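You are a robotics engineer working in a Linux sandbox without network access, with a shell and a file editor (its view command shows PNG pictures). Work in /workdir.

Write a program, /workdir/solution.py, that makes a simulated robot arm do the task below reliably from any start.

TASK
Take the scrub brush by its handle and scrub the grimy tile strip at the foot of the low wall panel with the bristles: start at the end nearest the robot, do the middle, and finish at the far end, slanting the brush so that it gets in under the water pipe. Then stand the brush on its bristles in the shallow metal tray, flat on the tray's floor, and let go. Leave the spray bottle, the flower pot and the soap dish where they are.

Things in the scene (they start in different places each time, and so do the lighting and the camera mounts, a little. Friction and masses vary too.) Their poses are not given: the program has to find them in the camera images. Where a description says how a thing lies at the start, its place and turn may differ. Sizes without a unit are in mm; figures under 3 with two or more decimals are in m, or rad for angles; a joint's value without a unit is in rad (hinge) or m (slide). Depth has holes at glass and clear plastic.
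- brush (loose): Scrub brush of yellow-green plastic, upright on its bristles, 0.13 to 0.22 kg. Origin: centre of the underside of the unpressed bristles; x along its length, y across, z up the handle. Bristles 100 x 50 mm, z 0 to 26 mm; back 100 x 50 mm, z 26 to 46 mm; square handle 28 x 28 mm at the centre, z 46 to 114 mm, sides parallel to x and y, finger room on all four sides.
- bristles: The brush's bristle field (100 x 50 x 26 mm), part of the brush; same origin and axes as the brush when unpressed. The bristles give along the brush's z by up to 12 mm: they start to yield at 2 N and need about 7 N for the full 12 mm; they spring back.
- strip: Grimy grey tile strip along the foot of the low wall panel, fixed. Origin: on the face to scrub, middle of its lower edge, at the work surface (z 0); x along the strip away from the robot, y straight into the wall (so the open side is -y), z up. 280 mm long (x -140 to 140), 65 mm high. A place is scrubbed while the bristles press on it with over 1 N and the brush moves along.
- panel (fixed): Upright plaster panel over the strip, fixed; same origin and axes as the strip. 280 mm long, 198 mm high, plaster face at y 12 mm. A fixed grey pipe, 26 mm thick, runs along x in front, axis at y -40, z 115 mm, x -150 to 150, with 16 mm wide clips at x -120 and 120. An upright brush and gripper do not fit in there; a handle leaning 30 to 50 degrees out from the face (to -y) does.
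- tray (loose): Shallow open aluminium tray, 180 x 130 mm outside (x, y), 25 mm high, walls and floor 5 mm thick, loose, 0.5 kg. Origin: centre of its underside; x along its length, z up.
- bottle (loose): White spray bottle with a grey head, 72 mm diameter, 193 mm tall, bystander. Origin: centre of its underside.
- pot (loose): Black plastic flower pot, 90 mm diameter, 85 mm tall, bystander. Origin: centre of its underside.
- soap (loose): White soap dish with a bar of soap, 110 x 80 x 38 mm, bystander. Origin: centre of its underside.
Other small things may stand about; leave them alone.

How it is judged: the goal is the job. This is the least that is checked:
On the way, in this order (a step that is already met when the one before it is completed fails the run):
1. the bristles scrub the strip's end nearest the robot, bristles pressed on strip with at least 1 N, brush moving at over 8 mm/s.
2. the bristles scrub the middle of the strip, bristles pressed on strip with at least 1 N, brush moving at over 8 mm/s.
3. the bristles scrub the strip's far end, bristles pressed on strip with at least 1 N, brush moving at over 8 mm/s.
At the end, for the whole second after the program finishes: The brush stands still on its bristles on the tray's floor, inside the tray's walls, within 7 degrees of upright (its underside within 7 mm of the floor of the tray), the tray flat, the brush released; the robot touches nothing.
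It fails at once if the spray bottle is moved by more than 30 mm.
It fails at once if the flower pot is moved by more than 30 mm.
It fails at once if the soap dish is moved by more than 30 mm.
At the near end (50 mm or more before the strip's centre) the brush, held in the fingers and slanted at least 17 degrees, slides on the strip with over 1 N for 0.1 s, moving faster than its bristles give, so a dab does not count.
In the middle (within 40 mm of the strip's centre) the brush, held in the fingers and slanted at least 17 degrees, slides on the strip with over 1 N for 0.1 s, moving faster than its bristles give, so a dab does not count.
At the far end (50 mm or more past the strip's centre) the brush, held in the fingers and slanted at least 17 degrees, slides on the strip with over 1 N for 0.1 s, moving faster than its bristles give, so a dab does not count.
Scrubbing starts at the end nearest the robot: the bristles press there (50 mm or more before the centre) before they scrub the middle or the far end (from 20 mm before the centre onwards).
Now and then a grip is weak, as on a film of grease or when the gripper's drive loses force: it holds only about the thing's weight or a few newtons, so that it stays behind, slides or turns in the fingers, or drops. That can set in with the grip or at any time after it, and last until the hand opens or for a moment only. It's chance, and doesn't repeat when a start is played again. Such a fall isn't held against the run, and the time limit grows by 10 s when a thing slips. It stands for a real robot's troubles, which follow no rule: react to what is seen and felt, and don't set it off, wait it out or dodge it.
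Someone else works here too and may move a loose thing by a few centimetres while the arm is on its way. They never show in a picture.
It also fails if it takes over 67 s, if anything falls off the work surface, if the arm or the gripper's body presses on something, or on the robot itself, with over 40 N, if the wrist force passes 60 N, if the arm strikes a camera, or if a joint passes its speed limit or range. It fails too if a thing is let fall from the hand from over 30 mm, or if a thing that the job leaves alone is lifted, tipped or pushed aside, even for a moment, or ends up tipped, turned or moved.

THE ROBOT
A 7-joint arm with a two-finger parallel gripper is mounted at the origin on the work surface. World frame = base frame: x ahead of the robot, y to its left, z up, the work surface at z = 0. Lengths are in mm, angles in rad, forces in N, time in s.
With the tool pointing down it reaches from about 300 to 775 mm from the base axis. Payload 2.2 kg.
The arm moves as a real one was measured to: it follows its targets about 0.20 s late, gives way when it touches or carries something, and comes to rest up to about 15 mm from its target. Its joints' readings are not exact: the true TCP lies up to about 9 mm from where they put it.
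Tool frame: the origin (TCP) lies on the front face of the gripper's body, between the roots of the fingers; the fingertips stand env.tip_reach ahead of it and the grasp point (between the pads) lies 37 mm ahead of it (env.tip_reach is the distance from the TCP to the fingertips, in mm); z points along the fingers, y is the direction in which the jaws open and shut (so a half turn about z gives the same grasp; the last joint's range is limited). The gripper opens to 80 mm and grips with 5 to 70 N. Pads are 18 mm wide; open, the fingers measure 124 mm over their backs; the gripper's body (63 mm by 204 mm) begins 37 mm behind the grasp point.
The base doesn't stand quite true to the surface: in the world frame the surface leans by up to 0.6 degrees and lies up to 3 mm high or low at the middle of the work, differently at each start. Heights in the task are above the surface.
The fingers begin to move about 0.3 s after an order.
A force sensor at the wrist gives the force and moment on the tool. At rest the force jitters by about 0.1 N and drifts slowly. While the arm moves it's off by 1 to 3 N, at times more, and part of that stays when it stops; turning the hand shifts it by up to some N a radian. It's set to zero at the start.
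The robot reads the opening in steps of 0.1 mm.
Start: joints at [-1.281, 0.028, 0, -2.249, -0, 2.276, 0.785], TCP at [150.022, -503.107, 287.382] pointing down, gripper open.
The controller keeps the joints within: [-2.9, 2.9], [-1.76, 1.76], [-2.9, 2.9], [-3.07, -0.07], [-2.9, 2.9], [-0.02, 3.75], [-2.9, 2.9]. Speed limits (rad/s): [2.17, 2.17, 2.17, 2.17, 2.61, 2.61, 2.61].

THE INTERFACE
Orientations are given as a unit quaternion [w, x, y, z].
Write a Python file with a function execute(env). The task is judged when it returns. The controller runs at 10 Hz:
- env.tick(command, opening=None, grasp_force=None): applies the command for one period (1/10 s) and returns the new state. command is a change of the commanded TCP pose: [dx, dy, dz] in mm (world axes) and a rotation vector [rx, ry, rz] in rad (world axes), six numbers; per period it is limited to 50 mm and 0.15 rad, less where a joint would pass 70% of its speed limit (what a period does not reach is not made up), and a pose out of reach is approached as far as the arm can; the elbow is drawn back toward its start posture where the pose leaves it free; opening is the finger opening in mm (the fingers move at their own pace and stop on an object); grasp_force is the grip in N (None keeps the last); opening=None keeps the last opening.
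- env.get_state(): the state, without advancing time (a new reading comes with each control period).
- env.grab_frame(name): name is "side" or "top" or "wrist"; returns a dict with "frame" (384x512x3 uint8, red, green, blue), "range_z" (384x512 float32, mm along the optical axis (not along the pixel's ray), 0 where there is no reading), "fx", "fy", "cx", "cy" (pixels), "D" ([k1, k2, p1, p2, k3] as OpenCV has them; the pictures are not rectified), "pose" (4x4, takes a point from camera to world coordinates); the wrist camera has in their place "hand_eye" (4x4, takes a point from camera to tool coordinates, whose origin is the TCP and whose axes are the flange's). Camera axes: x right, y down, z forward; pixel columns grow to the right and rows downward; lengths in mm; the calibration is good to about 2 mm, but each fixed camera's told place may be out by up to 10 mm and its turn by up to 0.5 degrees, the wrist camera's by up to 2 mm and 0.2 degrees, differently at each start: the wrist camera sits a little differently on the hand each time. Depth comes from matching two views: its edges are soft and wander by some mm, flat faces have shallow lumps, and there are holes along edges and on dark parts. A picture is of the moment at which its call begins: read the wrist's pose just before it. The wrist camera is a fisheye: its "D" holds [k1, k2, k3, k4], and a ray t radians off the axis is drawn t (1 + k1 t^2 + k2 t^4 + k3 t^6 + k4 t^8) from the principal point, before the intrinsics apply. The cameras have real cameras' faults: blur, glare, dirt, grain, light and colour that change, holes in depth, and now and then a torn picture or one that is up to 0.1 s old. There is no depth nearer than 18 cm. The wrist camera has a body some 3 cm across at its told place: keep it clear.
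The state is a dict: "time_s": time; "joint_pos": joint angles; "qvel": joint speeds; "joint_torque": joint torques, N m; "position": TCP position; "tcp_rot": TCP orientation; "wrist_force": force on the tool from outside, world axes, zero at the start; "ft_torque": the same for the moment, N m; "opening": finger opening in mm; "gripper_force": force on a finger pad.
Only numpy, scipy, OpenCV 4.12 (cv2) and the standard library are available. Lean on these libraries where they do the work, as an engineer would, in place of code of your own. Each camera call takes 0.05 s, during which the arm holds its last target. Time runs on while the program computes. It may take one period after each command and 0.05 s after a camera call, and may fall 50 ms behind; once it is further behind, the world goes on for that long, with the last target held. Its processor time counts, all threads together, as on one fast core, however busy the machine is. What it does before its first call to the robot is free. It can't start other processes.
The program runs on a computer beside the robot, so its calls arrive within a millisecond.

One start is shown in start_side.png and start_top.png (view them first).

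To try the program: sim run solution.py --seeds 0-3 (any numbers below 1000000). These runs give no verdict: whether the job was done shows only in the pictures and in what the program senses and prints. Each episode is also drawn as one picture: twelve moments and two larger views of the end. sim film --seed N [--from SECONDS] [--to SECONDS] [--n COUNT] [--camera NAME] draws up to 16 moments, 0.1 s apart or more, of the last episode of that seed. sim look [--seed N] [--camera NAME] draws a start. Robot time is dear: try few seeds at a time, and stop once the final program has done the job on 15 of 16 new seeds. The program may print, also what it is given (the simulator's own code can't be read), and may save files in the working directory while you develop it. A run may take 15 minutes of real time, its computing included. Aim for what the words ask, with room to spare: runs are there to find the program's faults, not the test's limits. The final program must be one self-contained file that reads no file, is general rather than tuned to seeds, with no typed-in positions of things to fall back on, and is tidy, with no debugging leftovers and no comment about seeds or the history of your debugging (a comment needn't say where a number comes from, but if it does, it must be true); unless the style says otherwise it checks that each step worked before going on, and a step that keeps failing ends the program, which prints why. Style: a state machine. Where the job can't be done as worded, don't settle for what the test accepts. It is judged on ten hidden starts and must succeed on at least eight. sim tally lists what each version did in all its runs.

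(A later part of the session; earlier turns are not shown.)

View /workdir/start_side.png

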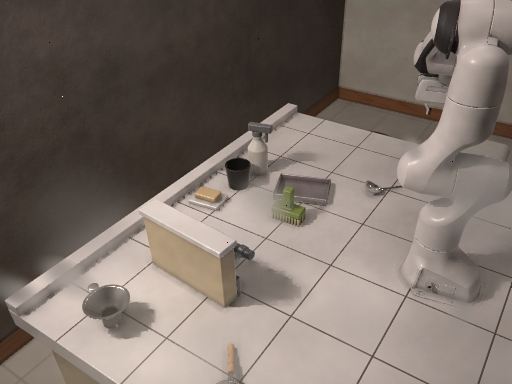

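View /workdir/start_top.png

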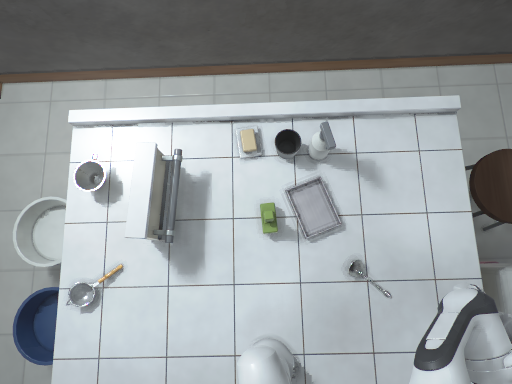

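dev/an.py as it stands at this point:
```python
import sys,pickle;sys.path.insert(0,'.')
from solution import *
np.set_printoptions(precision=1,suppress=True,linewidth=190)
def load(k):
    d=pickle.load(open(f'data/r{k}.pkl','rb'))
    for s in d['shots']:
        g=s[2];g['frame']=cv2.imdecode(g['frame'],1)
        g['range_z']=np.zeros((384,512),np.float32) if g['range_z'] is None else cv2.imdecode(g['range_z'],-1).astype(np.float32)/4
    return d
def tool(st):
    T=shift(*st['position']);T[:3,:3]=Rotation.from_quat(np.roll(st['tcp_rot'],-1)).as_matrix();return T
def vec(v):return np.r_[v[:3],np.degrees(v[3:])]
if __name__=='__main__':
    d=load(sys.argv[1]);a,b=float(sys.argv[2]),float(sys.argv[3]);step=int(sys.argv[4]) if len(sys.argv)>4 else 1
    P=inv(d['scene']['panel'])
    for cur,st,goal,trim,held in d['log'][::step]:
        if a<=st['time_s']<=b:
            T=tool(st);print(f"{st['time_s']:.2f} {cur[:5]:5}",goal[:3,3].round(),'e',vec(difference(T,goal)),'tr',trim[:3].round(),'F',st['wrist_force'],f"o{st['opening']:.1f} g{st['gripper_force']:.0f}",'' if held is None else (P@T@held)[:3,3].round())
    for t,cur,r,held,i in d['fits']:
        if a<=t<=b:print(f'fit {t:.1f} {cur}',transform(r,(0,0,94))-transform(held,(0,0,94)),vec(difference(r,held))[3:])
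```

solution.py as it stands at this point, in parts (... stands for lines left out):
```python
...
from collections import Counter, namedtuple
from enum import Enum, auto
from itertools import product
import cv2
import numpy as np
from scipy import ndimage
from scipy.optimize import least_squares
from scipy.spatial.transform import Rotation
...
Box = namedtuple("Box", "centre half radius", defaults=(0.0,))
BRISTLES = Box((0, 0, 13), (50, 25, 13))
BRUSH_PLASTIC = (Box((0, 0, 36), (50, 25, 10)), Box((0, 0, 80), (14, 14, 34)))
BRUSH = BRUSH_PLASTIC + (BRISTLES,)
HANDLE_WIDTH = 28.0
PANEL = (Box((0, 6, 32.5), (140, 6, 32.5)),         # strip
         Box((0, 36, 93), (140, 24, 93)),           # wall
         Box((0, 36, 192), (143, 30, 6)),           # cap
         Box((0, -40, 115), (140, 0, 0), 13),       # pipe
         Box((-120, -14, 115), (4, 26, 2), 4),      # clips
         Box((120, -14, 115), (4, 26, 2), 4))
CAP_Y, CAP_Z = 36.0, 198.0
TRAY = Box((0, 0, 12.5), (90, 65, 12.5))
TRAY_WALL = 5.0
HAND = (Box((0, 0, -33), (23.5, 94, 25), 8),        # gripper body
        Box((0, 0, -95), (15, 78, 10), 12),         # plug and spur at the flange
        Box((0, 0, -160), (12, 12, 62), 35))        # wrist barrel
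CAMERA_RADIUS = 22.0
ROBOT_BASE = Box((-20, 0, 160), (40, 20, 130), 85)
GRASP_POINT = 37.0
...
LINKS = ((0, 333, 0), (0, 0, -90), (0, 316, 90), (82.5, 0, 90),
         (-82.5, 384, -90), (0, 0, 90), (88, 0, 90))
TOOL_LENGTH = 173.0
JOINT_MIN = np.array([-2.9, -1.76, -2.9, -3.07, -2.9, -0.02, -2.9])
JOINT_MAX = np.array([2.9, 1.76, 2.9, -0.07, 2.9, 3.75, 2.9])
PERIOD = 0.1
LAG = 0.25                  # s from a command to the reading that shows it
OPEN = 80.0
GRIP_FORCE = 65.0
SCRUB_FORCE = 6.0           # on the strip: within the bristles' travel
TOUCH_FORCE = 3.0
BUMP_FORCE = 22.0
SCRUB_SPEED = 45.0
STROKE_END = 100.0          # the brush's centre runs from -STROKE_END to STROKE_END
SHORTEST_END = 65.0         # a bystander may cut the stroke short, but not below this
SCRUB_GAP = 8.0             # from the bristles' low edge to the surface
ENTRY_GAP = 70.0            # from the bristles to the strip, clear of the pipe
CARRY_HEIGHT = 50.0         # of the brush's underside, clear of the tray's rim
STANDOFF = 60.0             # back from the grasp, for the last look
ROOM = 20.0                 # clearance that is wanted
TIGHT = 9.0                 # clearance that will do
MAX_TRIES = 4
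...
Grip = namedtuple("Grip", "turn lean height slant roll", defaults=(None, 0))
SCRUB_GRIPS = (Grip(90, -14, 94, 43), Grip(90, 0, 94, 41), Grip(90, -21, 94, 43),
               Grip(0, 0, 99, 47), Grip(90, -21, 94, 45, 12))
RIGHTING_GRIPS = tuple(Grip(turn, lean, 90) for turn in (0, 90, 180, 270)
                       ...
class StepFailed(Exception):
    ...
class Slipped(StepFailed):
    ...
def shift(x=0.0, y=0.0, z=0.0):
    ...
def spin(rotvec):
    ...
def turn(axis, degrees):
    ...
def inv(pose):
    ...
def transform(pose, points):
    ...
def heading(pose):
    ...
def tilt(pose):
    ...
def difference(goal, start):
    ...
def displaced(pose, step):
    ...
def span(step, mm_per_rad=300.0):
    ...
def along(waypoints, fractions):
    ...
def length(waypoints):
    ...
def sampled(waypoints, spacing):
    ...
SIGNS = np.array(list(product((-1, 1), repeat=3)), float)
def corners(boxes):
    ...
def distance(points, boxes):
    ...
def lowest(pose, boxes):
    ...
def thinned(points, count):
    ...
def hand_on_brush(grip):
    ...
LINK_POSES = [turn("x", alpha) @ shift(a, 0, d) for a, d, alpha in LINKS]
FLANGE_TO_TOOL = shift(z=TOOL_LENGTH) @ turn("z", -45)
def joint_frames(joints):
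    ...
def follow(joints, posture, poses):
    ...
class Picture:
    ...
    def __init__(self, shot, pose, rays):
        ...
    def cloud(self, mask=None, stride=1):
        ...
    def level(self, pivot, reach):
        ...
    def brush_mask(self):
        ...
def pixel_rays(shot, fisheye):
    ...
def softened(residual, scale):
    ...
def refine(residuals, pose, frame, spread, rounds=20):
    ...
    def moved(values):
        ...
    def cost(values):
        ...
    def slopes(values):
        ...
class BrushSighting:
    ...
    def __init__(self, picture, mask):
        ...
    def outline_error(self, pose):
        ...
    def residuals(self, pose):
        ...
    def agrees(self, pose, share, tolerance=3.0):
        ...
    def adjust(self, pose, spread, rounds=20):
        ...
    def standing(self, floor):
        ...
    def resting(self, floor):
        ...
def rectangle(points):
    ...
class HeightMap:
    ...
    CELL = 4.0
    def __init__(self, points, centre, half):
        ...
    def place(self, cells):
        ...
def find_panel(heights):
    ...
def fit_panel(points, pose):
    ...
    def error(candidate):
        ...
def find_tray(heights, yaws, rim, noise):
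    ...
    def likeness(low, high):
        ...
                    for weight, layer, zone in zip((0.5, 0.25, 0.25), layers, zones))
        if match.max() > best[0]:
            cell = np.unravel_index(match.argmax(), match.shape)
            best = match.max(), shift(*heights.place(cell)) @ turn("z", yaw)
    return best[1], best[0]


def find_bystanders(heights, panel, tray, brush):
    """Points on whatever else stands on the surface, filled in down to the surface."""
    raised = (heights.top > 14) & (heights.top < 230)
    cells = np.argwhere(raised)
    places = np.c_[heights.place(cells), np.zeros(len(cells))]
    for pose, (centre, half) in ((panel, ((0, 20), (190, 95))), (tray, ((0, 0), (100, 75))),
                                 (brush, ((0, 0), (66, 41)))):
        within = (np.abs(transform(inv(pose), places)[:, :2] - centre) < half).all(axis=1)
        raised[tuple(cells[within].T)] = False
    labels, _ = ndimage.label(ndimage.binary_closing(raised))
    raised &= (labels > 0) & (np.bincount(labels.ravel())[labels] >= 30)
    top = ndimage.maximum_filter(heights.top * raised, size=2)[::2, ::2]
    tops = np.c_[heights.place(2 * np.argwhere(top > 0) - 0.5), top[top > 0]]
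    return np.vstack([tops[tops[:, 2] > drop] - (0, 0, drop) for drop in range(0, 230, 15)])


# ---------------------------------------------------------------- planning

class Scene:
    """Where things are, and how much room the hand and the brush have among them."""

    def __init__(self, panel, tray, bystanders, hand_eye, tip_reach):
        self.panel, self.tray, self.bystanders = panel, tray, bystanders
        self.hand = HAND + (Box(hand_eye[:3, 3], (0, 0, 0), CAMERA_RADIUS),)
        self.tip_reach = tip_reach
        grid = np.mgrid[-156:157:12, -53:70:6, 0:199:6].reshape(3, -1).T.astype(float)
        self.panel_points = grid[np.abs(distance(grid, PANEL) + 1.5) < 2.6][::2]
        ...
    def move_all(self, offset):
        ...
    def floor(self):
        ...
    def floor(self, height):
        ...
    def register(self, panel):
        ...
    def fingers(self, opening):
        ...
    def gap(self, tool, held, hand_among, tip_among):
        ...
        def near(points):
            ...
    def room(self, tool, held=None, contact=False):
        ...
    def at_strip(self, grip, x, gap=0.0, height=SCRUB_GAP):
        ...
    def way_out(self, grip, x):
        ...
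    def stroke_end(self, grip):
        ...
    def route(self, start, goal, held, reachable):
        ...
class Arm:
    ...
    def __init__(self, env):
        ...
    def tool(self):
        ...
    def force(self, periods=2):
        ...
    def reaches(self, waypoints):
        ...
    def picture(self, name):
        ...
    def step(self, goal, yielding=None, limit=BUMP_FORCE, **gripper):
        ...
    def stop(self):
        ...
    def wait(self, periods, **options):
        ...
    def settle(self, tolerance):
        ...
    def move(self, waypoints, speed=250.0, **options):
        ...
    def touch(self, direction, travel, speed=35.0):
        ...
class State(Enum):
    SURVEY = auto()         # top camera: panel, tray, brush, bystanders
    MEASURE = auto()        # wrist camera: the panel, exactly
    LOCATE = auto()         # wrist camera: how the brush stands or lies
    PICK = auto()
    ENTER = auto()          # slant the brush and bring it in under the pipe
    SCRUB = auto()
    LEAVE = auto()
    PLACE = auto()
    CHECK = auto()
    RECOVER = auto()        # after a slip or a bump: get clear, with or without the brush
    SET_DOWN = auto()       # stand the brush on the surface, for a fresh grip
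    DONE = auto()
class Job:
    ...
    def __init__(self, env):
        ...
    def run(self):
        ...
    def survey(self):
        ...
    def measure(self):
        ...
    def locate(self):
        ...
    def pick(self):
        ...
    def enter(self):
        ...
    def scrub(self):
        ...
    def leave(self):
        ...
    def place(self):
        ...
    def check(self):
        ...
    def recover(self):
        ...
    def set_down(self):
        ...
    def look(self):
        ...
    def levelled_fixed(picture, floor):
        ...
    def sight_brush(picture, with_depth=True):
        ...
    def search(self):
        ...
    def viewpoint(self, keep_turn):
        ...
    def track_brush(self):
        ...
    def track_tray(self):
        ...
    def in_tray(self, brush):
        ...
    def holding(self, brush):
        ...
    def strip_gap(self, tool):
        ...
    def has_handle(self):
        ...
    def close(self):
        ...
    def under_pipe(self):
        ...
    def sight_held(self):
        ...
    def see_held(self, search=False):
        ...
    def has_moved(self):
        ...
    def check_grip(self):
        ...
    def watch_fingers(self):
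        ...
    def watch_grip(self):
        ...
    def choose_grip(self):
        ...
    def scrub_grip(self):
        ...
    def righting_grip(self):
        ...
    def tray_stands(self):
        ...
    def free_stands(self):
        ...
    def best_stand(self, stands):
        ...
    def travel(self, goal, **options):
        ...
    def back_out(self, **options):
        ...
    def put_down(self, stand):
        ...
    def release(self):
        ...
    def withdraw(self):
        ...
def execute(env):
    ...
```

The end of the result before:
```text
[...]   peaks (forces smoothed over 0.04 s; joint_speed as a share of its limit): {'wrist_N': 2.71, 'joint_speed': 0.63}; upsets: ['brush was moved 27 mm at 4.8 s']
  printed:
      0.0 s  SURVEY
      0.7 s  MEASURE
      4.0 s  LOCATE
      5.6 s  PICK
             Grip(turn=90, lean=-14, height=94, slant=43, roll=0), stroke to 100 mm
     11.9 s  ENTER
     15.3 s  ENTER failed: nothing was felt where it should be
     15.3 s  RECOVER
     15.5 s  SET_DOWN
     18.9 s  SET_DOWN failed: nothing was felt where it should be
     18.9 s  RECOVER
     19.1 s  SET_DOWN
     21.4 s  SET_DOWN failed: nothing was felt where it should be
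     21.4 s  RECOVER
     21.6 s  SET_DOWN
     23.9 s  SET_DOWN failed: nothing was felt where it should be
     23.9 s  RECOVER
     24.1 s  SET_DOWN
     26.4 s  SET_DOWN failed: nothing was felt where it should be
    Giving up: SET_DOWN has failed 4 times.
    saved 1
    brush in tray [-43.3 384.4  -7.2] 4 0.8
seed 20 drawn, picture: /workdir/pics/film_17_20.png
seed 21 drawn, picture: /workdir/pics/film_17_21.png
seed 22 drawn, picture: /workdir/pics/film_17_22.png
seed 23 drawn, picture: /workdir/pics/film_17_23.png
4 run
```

```bash
cd /workdir; python3 dev/an.py 1 3.9 19 3 | cut -c1-160; echo; python3 dev/an.py 3 9 15 3 | cut -c1-160
cat > dev/fl.py <<'E'
import sys;sys.path.insert(0,'dev')
from an import *
for k in sys.argv[1:]:
    d=load(k);rays=None;print(k,'panel',d['scene']['panel'][:3,3],heading(d['scene']['panel']))
    for n,st,g,cur,held,seen,brush in d['shots']:
        if n!='wrist' or cur=='survey' or not g['range_z'].any() or cur in('enter','scrub','leave'):continue
        if rays is None:rays=pixel_rays(g,True)
        T=tool(st);p=Picture(g,T@g['hand_eye'],rays);p0=p.pose.copy();f=p.level(T[:3,3],300)
        print(f"  {st['time_s']:.1f} {cur} tcp",T[:3,3].round(),'floor',None if f is None else round(f,1),np.degrees(difference(p.pose,p0)[3:5]),'brush',brush[:3,3],round(tilt(brush),1))
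E
python3 dev/fl.py 1 3 | head -50
```

View /workdir/pics/film_17_21.png

```text
4.38 locat [500.  77. 335.] e [ 3.4  2.  -0.9  0.1  0.3  0.2] tr [6. 2. 2.] F [-0.5  0.6 -0.1] o80.5 g0 
4.67 locat [522.  47. 315.] e [-12.9  15.1  13.5  -0.6   0.7  -0.8] tr [6. 2. 3.] F [-0.9  1.6  0.3] o80.5 g0 
4.97 locat [560.  -7. 281.] e [-19.1  18.   17.9  -0.6   0.7  -1.5] tr [5. 4. 2.] F [0.2 0.6 0.2] o80.5 g0 
5.28 locat [570. -21. 271.] e [-4.3  5.1  0.2  0.1  1.1 -1.1] tr [7. 6. 2.] F [-0.   0.3 -0.5] o80.5 g0 
5.58 locat [570. -21. 271.] e [ 1.5  6.4  0.7  0.1  0.4 -0.1] tr [8. 3. 3.] F [-0.5  1.1 -0.2] o80.5 g0 
5.92 pick  [571. -20. 269.] e [ 1.2  1.7  3.3  0.1 -0.3 -0.8] tr [7. 1. 2.] F [-1.   0.3  0.6] o80.5 g0 
6.22 pick  [578. -15. 258.] e [-3.4 -0.1  7.9  0.5 -1.6 -3.7] tr [7. 0. 2.] F [-0.7  0.3 -0.2] o80.0 g0 
6.53 pick  [588.  -7. 240.] e [-4.9 -0.9  8.8  0.7 -2.6 -5.8] tr [ 7. -0.  2.] F [-1.5 -0.4  0.9] o80.0 g0 
6.83 pick  [598.   2. 220.] e [-5.  -1.6  8.9  0.9 -2.6 -6.6] tr [ 7. -1.  2.] F [-1.4  0.1  0.5] o80.0 g0 
7.12 pick  [607.  10. 203.] e [-3.5 -0.8  6.9  1.  -2.2 -5.8] tr [ 7. -1.  2.] F [-0.7  0.1 -0.2] o80.0 g0 
7.42 pick  [612.  13. 195.] e [-1.  -0.4  3.4  0.9 -1.5 -3.7] tr [ 6. -2.  2.] F [-0.3  0.8 -1.2] o80.0 g0 
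7.72 pick  [612.  14. 194.] e [ 0.9 -1.   1.3  0.4 -0.6 -1.4] tr [ 6. -3.  2.] F [-0.4  0.5  0.5] o80.0 g0 
8.07 pick  [612.  11. 186.] e [ 0.7  0.2  7.3 -0.2  0.1 -0.2] tr [ 5. -2.  1.] F [-0.4  0.4  0.1] o80.0 g0 
8.38 pick  [611.   3. 154.] e [ 0.1  1.4 15.7 -0.4  1.2  0.4] tr [ 5. -1.  2.] F [-0.6  0.2 -0.8] o80.0 g0 
8.68 pick  [611.  -2. 136.] e [ 1.5 -1.1  5.  -0.2  1.2  0.8] tr [5. 1. 2.] F [-0.5  0.7 -1.2] o80.0 g0 
8.97 pick  [611.  -2. 136.] e [ 3.9  0.   2.2 -0.5  0.4  1.2] tr [4. 2. 2.] F [-0.6 -0.1 -0.3] o80.0 g0 
9.28 pick  [611.  -2. 136.] e [ 4.8  0.   2.  -0.8 -0.1  1. ] tr [ 0.  2. -0.] F [-0.8  0.6 -0.2] o80.0 g0 
9.62 pick  [611.  -2. 136.] e [ 1.8 -0.9 -1.5 -0.6 -0.1  0.3] tr [-3.  2. -1.] F [-0.9 -0.  -0.1] o80.0 g0 
9.93 pick  [607.  -4. 131.] e [ 2.8  1.1 -0.4 -0.1 -0.1 -1.6] tr [-3.  2.  0.] F [-1.1  0.3  0.2] o80.0 g0 
10.28 pick  [607.  -4. 130.] e [ 0.8  1.4 -2.9 -0.1 -0.1 -1.5] tr [-4.  2.  3.] F [-0.1  0.3  0. ] o80.0 g0 
10.57 pick  [607.  -4. 130.] e [ 1.3  0.3 -1.4 -0.1 -0.  -0.6] tr [-4.  1.  5.] F [-0.7  0.3  0. ] o73.8 g0 
10.88 pick  [607.  -4. 130.] e [ 0.9 -0.5  0.3 -0.2 -0.   0.1] tr [-5.  1.  6.] F [-0.6 -0.1 -0.2] o44.4 g0 
11.18 pick  [607.  -4. 130.] e [ 0.  -0.4  0.5 -0.2 -0.   0.3] tr [-6.  1.  5.] F [-0.4  0.2 -0.1] o27.6 g65 
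11.53 pick  [607.  -4. 138.] e [-0.2 -0.2 -6.9  0.  -0.   0.1] tr [-6.  1.  5.] F [-0.4  0.1 -2. ] o27.6 g65 [  39. -271.   -7.]
11.88 pick  [607.  -4. 160.] e [ 2.7  0.1 -9.1  0.3 -1.   0.2] tr [-6.  1.  6.] F [-0.5 -0.3 -1.5] o27.6 g65 [  44. -269.   12.]
12.18 enter [601.   0. 164.] e [ 4.3 -2.7 -4.4 -0.9 -0.3 -0.3] tr [-7.  1.  6.] F [-1.   0.2 -3. ] o27.6 g65 [  39. -266.   21.]
12.53 enter [575.  22. 172.] e [11.2 -3.4 -8.1 -3.   1.8 -1.2] tr [-7.  1.  6.] F [ 0.2 -0.6 -1.5] o27.6 g65 [  16. -233.   25.]
12.82 enter [536.  53. 178.] e [18.7 -5.6 -4.8 -3.6  2.6 -1.8] tr [-6. -1.  7.] F [-0.  -0.6 -1. ] o27.6 g65 [ -18. -179.   40.]
13.18 enter [500.  82. 156.] e [10.6 -5.6  5.4 -3.   2.5 -1.3] tr [-5. -4.  8.] F [-1.5 -0.3 -1.9] o27.6 g65 [ -66. -127.   39.]
13.53 enter [480.  98. 144.] e [ 1.9 -5.   0.9 -1.8  1.7 -0.3] tr [-2. -6. 10.] F [-1.3 -0.2 -2.7] o27.6 g65 [-98. -98.  32.]
13.88 enter [478.  99. 143.] e [ 2.7 -6.   2.8 -1.4  0.5 -0.2] tr [-1. -5. 11.] F [-0.7 -0.5 -1.6] o27.6 g65 [-97. -96.  35.]
14.22 enter [478.  99. 133.] e [ 0.5 -5.6 11.7 -0.7 -0.2 -0.3] tr [-2. -1. 11.] F [-1.   0.1 -1.9] o27.6 g65 [-98. -95.  34.]
14.53 enter [478.  99. 122.] e [-2.5 -3.6 15.5 -0.4 -0.3 -0.2] tr [-2.  1. 11.] F [-0.7 -0.  -2. ] o27.6 g65 [-101.  -93.   28.]
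14.88 enter [478.  99. 112.] e [-6.1 -1.8 14.5 -0.4 -0.   0. ] tr [ 0.  3. 11.] F [-0.3 -0.4 -1.7] o27.6 g65 [-106.  -91.   16.]
15.22 enter [478.  99. 101.] e [-5.3 -0.9 14.3 -0.3  0.   0.1] tr [ 4.  3. 11.] F [-1.   0.4 -1.8] o27.6 g65 [-105.  -90.    6.]
15.53 recov [474.  99. 113.] e [ 2.8  0.5 -1.3  0.2 -0.3  0. ] tr [4. 4. 9.] F [-0.5  0.2 -1.5] o27.6 g65 [-101.  -89.    2.]
15.97 set_d [475.  98. 114.] e [ 2.9  2.3 -1.4  1.9 -0.7  0.2] tr [3. 3. 9.] F [-1.5  0.4 -2. ] o27.6 g65 [-99. -85.   8.]
16.27 set_d [478.  93. 123.] e [ 6.6  2.7 -3.5  4.6 -0.8  0.5] tr [2. 3. 9.] F [-0.5  0.1 -1.7] o27.6 g65 [ -92. -101.    5.]
16.57 set_d [483.  87. 136.] e [ 7.1  4.8 -4.7  5.1 -0.9  0.5] tr [0. 3. 8.] F [-1.  -0.5 -2. ] o27.6 g65 [ -87. -132.    2.]
16.87 set_d [488.  81. 148.] e [-3.   6.6 -6.5  5.2 -0.9  0.3] tr [-1.  2.  8.] F [-0.8  0.1 -2. ] o27.6 g65 [ -92. -166.    5.]
17.17 set_d [490.  78. 155.] e [-4.1  4.2 -2.3  4.  -0.7 -0.2] tr [0. 1. 8.] F [-1.3 -0.2 -1.8] o27.6 g65 [ -91. -190.   15.]
17.47 set_d [490.  77. 155.] e [-1.9  0.6  1.1  2.  -0.5 -0.4] tr [ 2. -1.  8.] F [-0.7 -0.4 -1.8] o27.6 g65 [ -88. -199.   19.]
17.77 set_d [490.  77. 155.] e [-1.4 -1.6  2.8  0.6 -0.2 -0.2] tr [ 3. -1.  7.] F [-0.7 -0.1 -2. ] o27.6 g65 [ -87. -205.   21.]
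18.07 set_d [490.  77. 145.] e [-2.3 -2.   9.3 -0.1  0.  -0.1] tr [4. 0. 7.] F [-0.9 -0.  -1.8] o27.6 g65 [ -88. -207.   17.]
18.37 set_d [490.  77. 134.] e [-2.5 -2.5 10.1 -0.7  0.7 -0.3] tr [5. 1. 7.] F [-1.3 -0.2 -2.3] o27.6 g65 [ -90. -209.    7.]
18.67 set_d [490.  77. 124.] e [-0.9 -1.3 10.7 -0.7  0.6 -0.2] tr [7. 3. 7.] F [-0.9 -0.1 -2.1] o27.6 g65 [ -88. -208.   -3.]
18.97 recov [490.  77. 129.] e [ 0.7  0.6 -1.3  0.1 -0.2  0. ] tr [7. 3. 7.] F [-1.7  0.1  1.7] o27.6 g65 [ -85. -205.   -9.]
fit 11.2 pick [-0.8  0.5  0.8] [-0.7  1.6  0.2]
fit 11.7 pick [-1.9  0.1  0.5] [-1.1  2.8  0.3]
fit 12.3 enter [-1.7  0.3  0.1] [-1.1  1.9  0.1]
fit 12.8 enter [-2.3  0.1  0.3] [-0.9  2.9  0.2]
fit 13.4 enter [-0.8  0.1  0.2] [-0.8  3.5  0.1]
fit 13.7 enter [-0.8  0.3 -0.1] [-0.7  3.5 -0.1]
fit 14.0 enter [-1.   0.2 -0.2] [-0.7  3.7 -0.1]
fit 14.5 enter [-1.   0.2 -0.1] [-0.8  3.7 -0.1]
fit 15.1 enter [-0.9  0.2 -0.1] [-0.7  3.6 -0.1]
fit 15.5 recover [-1.1  0.2 -0.2] [-0.8  3.7 -0.3]

9.03 pick  [513.  97. 122.] e [ 2.1 -0.6  0.5 -0.7 -0.4  0.8] tr [ 4.  3. -2.] F [ 0.1  0.4 -0.1] o80.0 g0 
9.38 pick  [513.  97. 122.] e [ 1.9  0.8  0.1 -0.4 -0.3  0.3] tr [ 2.  3. -2.] F [0.4 0.  0.3] o80.0 g0 
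9.68 pick  [513.  97. 122.] e [ 1.8  1.2 -0.  -0.1 -0.3 -0.6] tr [ 1.  3. -3.] F [0.1 0.4 0.1] o54.4 g0 
9.98 pick  [513.  97. 122.] e [ 1.7  1.  -0.3  0.  -0.2 -0.9] tr [-1.  2. -2.] F [0.3 0.3 1.1] o27.7 g64 
10.33 pick  [513.  97. 124.] e [ 1.7  0.9 -2.4  0.  -0.1 -0.4] tr [-2.  1. -2.] F [ 0.1 -0.1  0.5] o27.7 g64 [  38. -194.   -8.]
10.63 pick  [513.  97. 146.] e [  3.5   1.  -19.7   0.5  -0.2  -0. ] tr [-2.  1. -1.] F [-0.2  0.4 -2.3] o27.7 g64 [  41. -193.   -4.]
10.98 enter [512.  97. 155.] e [ 5.2  0.6 -9.6  0.2 -0.7  0.2] tr [-5.  0.  2.] F [ 0.2  0.1 -1.3] o27.7 g64 [  42. -193.   15.]
11.33 enter [495.  98. 160.] e [ 6.6  1.7 -8.6 -1.2 -0.5  0.8] tr [-6.  0.  4.] F [-0.3  0.1 -1.4] o27.7 g64 [  24. -182.   20.]
11.63 enter [465. 100. 169.] e [ 14.6   2.2 -10.6  -3.4  -0.7   2.1] tr [-5. -0.  5.] F [-0.2 -0.2 -1.8] o27.7 g64 [  -4. -161.   29.]
11.98 enter [429. 103. 164.] e [13.  -0.2  2.  -3.7 -0.5  2.4] tr [-4. -1.  6.] F [-0.3 -0.8 -0.5] o27.7 g64 [ -45. -133.   43.]
12.28 enter [398. 105. 145.] e [ 9.1 -1.2  3.  -4.2 -0.3  2.9] tr [-3. -1.  8.] F [ 0.1 -0.4 -2. ] o27.7 g64 [ -79. -111.   34.]
12.63 enter [382. 107. 135.] e [ 4.9 -2.4  1.6 -3.2 -0.1  2.2] tr [-1. -0. 10.] F [ 0.1  0.2 -1.4] o27.7 g64 [-98. -98.  30.]
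13.03 enter [381. 107. 135.] e [ 3.7 -0.6  2.2 -1.5 -0.2  1. ] tr [-1.  1. 11.] F [-0.3 -0.  -1.5] o27.7 g64 [-97. -92.  33.]
13.33 enter [381. 107. 124.] e [ 1.  -0.7 11.1 -0.5 -0.6  0.4] tr [-3.  1. 11.] F [-0.3  0.4 -1.3] o27.7 g64 [-99. -90.  33.]
13.68 enter [381. 107. 114.] e [-3.6 -1.2 14.   0.2 -0.3  0.2] tr [-3.  1. 11.] F [ 0.4  0.3 -1.1] o27.7 g64 [-103.  -89.   26.]
13.98 enter [381. 107. 103.] e [-7.6 -1.2 15.5  0.6  0.3  0.2] tr [-0.  2. 11.] F [ 0.3 -0.3 -1.5] o27.7 g64 [-109.  -88.   18.]
14.33 enter [381. 107.  93.] e [-4.9  0.2 16.6  0.7  0.4  0.2] tr [ 4.  2. 11.] F [-0.3 -0.  -1.4] o27.7 g64 [-106.  -87.    9.]
14.63 recov [377. 107. 106.] e [ 1.7  1.4 -1.9  0.1 -0.1 -0. ] tr [4. 2. 9.] F [-0.6 -0.4  1.3] o27.7 g64 [-102.  -85.    4.]
fit 10.1 pick [-1.6  0.4  0.1] [-0.4  1.7 -0.2]
fit 10.6 pick [-2.2  0.2  0.2] [-0.6  2.5 -0.5]
fit 11.2 enter [-2.8  0.   0.1] [-0.8  2.2 -0.3]
fit 11.7 enter [-3.8 -0.1 -0.2] [-0.6  4.2 -0.6]
fit 12.3 enter [-1.   0.1 -1.1] [-0.6  2.2 -1. ]
fit 12.8 enter [-0.7  0.2 -1.1] [-0.6  1.9 -1.2]
fit 12.9 enter [-0.6  0.2 -0.9] [-0.5  1.6 -1.1]
fit 13.4 enter [-0.7  0.2 -0.8] [-0.6  1.9 -1. ]
fit 14.0 enter [-0.9  0.1 -0.8] [-0.6  2.1 -1.1]
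fit 14.6 recover [-1.1 -0.  -0.6] [-0.9  2.2 -1.8]
1 panel [597.4 258.8   6.5] -6.544184471890008
  4.0 measure tcp [503.  78. 334.] floor 6.6 [1.1 1. ] brush [578.3 -23.6  -0.7] 0.0
  4.1 locate tcp [503.  78. 334.] floor 6.6 [1. 1.] brush [578.3 -23.6  -0.7] 0.0
  5.6 locate tcp [572. -15. 272.] floor 6.6 [1.3 0.9] brush [580.1 -22.4   6.4] 2.4
  7.7 pick tcp [613.  13. 196.] floor 6.3 [1.3 1. ] brush [602.4  -7.7   6.3] 0.0
  9.5 pick tcp [614.  -3. 136.] floor 6.3 [1.2 1.1] brush [607.7 -11.4   6.4] 0.7
  10.1 pick tcp [608.  -3. 127.] floor 6.4 [1.1 1.1] brush [605.6 -14.5   0.1] 1.4
  21.6 recover tcp [490.  77. 130.] floor 5.0 [0.7 1.1] brush [485.8  63.3  -1.3] 0.4
3 panel [471.7 281.9  -0.1] 2.980077001756272
  3.8 measure tcp [403.  89. 333.] floor -0.9 [0.7 0.7] brush [501.3  92.5  -0.6] 0.0
  3.9 locate tcp [403.  89. 333.] floor -0.9 [0.8 0.7] brush [501.3  92.5  -0.6] 0.0
  7.0 pick tcp [496. 110. 188.] floor -1.5 [0.3 0.5] brush [509.3  90.8  -1.1] 0.0
  8.3 pick tcp [514. 103. 129.] floor -1.6 [0.3 0.5] brush [518.2  94.2  -1.6] 0.4
  9.0 pick tcp [515.  96. 123.] floor -1.5 [0.3 0.5] brush [518.1  90.   -7.6] 0.4
  10.1 pick tcp [514.  98. 122.] floor -1.5 [0.4 0.5] brush [517.8  89.7  -8.3] 0.6
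  14.6 recover tcp [379. 109. 104.] floor -2.9 [0.9 0.4] brush [371.9 190.1   5.3] 43.6
  22.9 pick tcp [376. 102. 188.] floor -1.0 [0.1 0.5] brush [377.   76.4  -1. ] 0.0
  24.5 pick tcp [380.  91. 129.] floor -1.2 [-0.   0.4] brush [379.6  82.9  -1.3] 0.3
  25.6 pick tcp [379.  90. 122.] floor -1.4 [0.  0.4] brush [377.2  80.2  -6.4] 0.2
  26.9 pick tcp [377.  89. 121.] floor -1.3 [-0.   0.4] brush [376.9  80.1  -7.7] 0.5
  41.8 place tcp [440.  97. 132.] floor -2.9 [0.9 0.5] brush [376.9  80.1  -7.7] 0.5
  42.4 place tcp [436.  -4. 150.] floor -2.0 [1.  0.5] brush [376.9  80.1  -7.7] 0.5
  42.9 place tcp [ 419. -142.  176.] floor -0.9 [1.  0.3] brush [376.9  80.1  -7.7] 0.5
  43.5 place tcp [ 405. -264.  179.] floor -0.0 [1.  0.2] brush [376.9  80.1  -7.7] 0.5
  44.0 place tcp [ 409. -328.  169.] floor 0.5 [1.  0.1] brush [376.9  80.1  -7.7] 0.5
  44.5 place tcp [ 413. -346.  165.] floor 1.7 [0.5 0.2] brush [376.9  80.1  -7.7] 0.5
  44.8 place tcp [ 412. -350.  165.] floor 1.8 [0.5 0.2] brush [376.9  80.1  -7.7] 0.5
  44.9 place tcp [ 412. -351.  165.] floor 1.8 [0.5 0.2] brush [376.9  80.1  -7.7] 0.5
  45.2 place tcp [ 412. -351.  165.] floor 1.9 [0.5 0.2] brush [376.9  80.1  -7.7] 0.5
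  49.5 locate tcp [ 408. -356.  266.] floor -0.1 [ 1.3 -0.1] brush [ 410.4 -355.6    6.7] 0.0
  49.7 check tcp [ 405. -358.  266.] floor -0.0 [ 1.3 -0.1] brush [ 416.4 -357.2    5. ] 1.9
```

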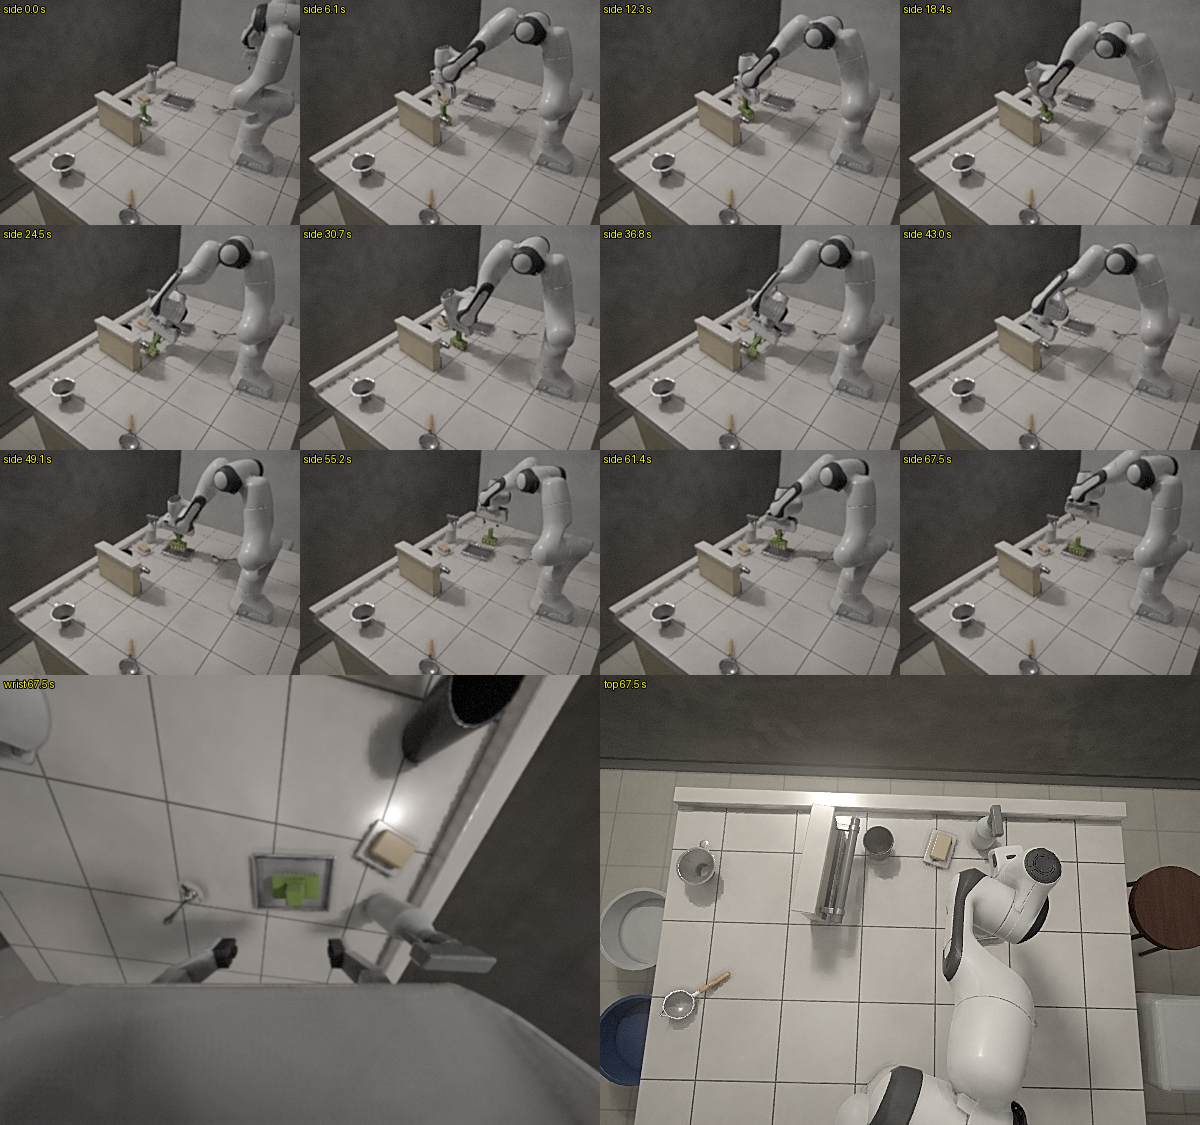

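```bash
cd /workdir; cat > dev/cal.py <<'E'
import sys;sys.path.insert(0,'dev')
from an import *
import solution as S
orig=S.BRUSH_PLASTIC
rows=[];ims=[]
D=[load(k) for k in (0,1,2,3,4)]
for sh in (0,.7,1.4):
  print('extra shrink',sh)
  S.BRUSH_PLASTIC=tuple(Box(b.centre,np.subtract(b.half,sh)) for b in orig)
  for d in D:
    rays=pixel_rays([s[2] for s in d['shots'] if s[0]=='wrist'][0],True);out=[]
    for n,st,g,cur,held,seen,brush in d['shots']:
        if cur!='pick' or held is not None or st['time_s']>12:continue
        T=tool(st);p=Picture(g,T@g['hand_eye'],rays);f=p.level(T[:3,3],300)
        s=BrushSighting(p,p.brush_mask());s.points=s.points[:0]
        b=shift(brush[0,3],brush[1,3],f)@turn('z',heading(brush))
        A=s.adjust(b,(50,50,0,0,0,30),40)[0];B=s.adjust(A,(50,50,20,0,0,30),40)[0]
        out.append(f'{T[2,3]:.0f}: {A[:2,3]} dz {B[2,3]-f:.1f} in{np.mean(abs(s.outline_error(A))<3):.2f}')
        if sh==0:
            im=(255*(g['frame'][...,::-1]/255)**.6).astype(np.uint8).copy()
            K=np.array([[g['fx'],0,g['cx']],[0,g['fy'],g['cy']],[0,0,1]])
            cv2.drawContours(im,cv2.findContours(p.brush_mask().astype(np.uint8),1,1)[0],-1,(0,0,255),1)
            for q in cv2.fisheye.projectPoints(transform(inv(p.pose)@A,corners(orig))[:,None],np.zeros(3),np.zeros(3),K,np.array(g['D']))[0][:,0]:cv2.circle(im,tuple(q.round().astype(int)),1,(255,0,0),-1)
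            ims.append(cv2.resize(im[130:360,130:360],(400,400)))
    print('  ',' | '.join(out))
ims=ims[:15]
while len(ims)%5:ims.append(ims[0]*0)
cv2.imwrite('m.png',np.vstack([np.hstack(ims[i:i+5]) for i in range(0,len(ims),5)]))
E
python3 dev/cal.py
cat > dev/t21.py <<'E'
import sys;sys.path.insert(0,'dev')
from an import *
d=load(4);sc=d['scene'];rays=pixel_rays([s[2] for s in d['shots'] if s[0]=='wrist'][0],True)
ims=[]
for n,st,g,cur,held,seen,brush in d['shots']:
    T=tool(st)
    if cur=='measure':
        p=Picture(g,T@g['hand_eye'],rays);f=p.level(T[:3,3],300);P=transform(inv(sc['panel']),p.cloud());P[:,2]+=sc['panel'][2,3]-f
        for nm,Q in(('wrist',P),('top',transform(inv(sc['panel']),sc['bystanders']))):
            Q=Q[(Q[:,0]>40)&(Q[:,0]<230)&(Q[:,1]<-65)&(Q[:,1]>-220)&(Q[:,2]>50)];print(nm,Q.min(0),Q.max(0))
    if cur=='place' and 48.5<st['time_s']<49.1:
        p=Picture(g,T@g['hand_eye'],rays);f=p.level(T[:3,3],300);H=HeightMap(p.cloud()-(0,0,f),sc['tray'][:3,3],200)
        t,m=find_tray(H,heading(sc['tray'])+np.arange(-32,33,4),(14,27),2.5);print(st['time_s'],T[:3,3],f,t[:2,3],m,sc['tray'][:2,3])
        h=cv2.applyColorMap((H.mean*7+30).clip(0,255).astype(np.uint8),cv2.COLORMAP_TURBO);h[~H.known]=0
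        ims=[g['frame'][...,::-1],cv2.resize(h,(384,384),interpolation=0)]
cv2.imwrite('m2.png',np.hstack(ims))
print([ (s[3],(inv(sc['panel'])@s[6])[:3,3],heading(s[6])) for s in d['shots'] if s[3]=='pick'][0])
E
python3 dev/t21.py
```

View /workdir/m.png

View /workdir/m2.png

```text
extra shrink 0
   186: [479.9  60.5] dz -7.4 in0.92 | 130: [479.8  61.1] dz -5.6 in0.64 | 124: [479.   60.7] dz -6.7 in0.67
   196: [603.8  -9.5] dz -11.4 in0.55 | 136: [604.3  -9.7] dz -6.9 in0.45 | 127: [605.3  -9.1] dz -8.4 in0.60
   188: [493.7  10.2] dz -8.1 in0.56 | 189: [492.2  11.9] dz -6.9 in0.80 | 132: [492.9  10.8] dz -7.3 in0.55 | 125: [492.7  10.8] dz -7.1 in0.59
   188: [516.3  93. ] dz -8.1 in0.69 | 129: [516.4  93.1] dz -7.8 in0.65 | 123: [516.1  92.3] dz -7.1 in0.59
   192: [583.5  48.4] dz -8.1 in0.73 | 129: [581.6  47.7] dz -6.9 in0.55 | 124: [581.5  47.5] dz -6.5 in0.57
extra shrink 0.7
   186: [480.4  61.4] dz -3.7 in1.00 | 130: [480.3  62.2] dz -3.4 in0.82 | 124: [479.8  61.7] dz -4.1 in0.89
   196: [605.4  -8.9] dz -7.9 in0.73 | 136: [605.   -8.5] dz -4.8 in0.51 | 127: [605.   -7.7] dz -6.3 in0.69
   188: [492.   10.3] dz -4.7 in0.96 | 189: [491.   11.9] dz -3.4 in0.99 | 132: [491.5  11.1] dz -4.7 in0.88 | 125: [491.4  11. ] dz -4.3 in0.89
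   188: [516.   94.4] dz -4.5 in0.98 | 129: [515.2  93.6] dz -5.1 in0.75 | 123: [515.3  93.2] dz -4.8 in0.73
   192: [583.3  49.6] dz -4.0 in0.97 | 129: [582.3  48.9] dz -4.5 in0.69 | 124: [582.   48.7] dz -4.0 in0.69
extra shrink 1.4
   186: [480.4  61.8] dz 0.3 in1.00 | 130: [480.7  62.8] dz -1.1 in0.84 | 124: [480.4  62.4] dz -1.2 in0.91
   196: [606.2  -7.8] dz -4.2 in0.95 | 136: [605.8  -7.3] dz -2.7 in0.76 | 127: [605.8  -6.7] dz -3.5 in0.90
   188: [491.4  10.5] dz -1.0 in0.99 | 189: [490.7  11.9] dz 0.4 in1.00 | 132: [490.5  11.3] dz -1.7 in0.90 | 125: [490.5  11.3] dz -1.3 in0.89
   188: [515.7  94.9] dz -0.7 in1.00 | 129: [514.8  94.5] dz -1.9 in0.88 | 123: [514.6  94.5] dz -1.8 in0.77
   192: [583.4  50. ] dz 0.2 in0.97 | 129: [582.8  50. ] dz -1.9 in0.85 | 124: [582.5  49.9] dz -1.7 in0.81
wrist [  65.3 -150.9   50. ] [160.  -65.5  86.5]
top [  60.1 -146.    50. ] [156.3 -73.6  79.8]
48.85 [ 519.2 -221.5  168.6] 4.957877972614085 [ 524.8 -252.1] 0.50103736 [ 518.8 -234.1]
48.9 [ 519.  -221.9  168.6] 4.923834006329798 [ 524.8 -252.1] 0.5049063 [ 518.8 -234.1]
48.95 [ 518.9 -222.2  168.7] 5.060080484253973 [ 520.8 -236.1] 0.5082157 [ 518.8 -234.1]
49.0 [ 518.8 -222.3  168.6] 4.920631596782044 [ 520.8 -236.1] 0.5114872 [ 518.8 -234.1]
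('pick', array([ -12.9, -140.2,   -1.3]), np.float64(-16.70021698840928))
```

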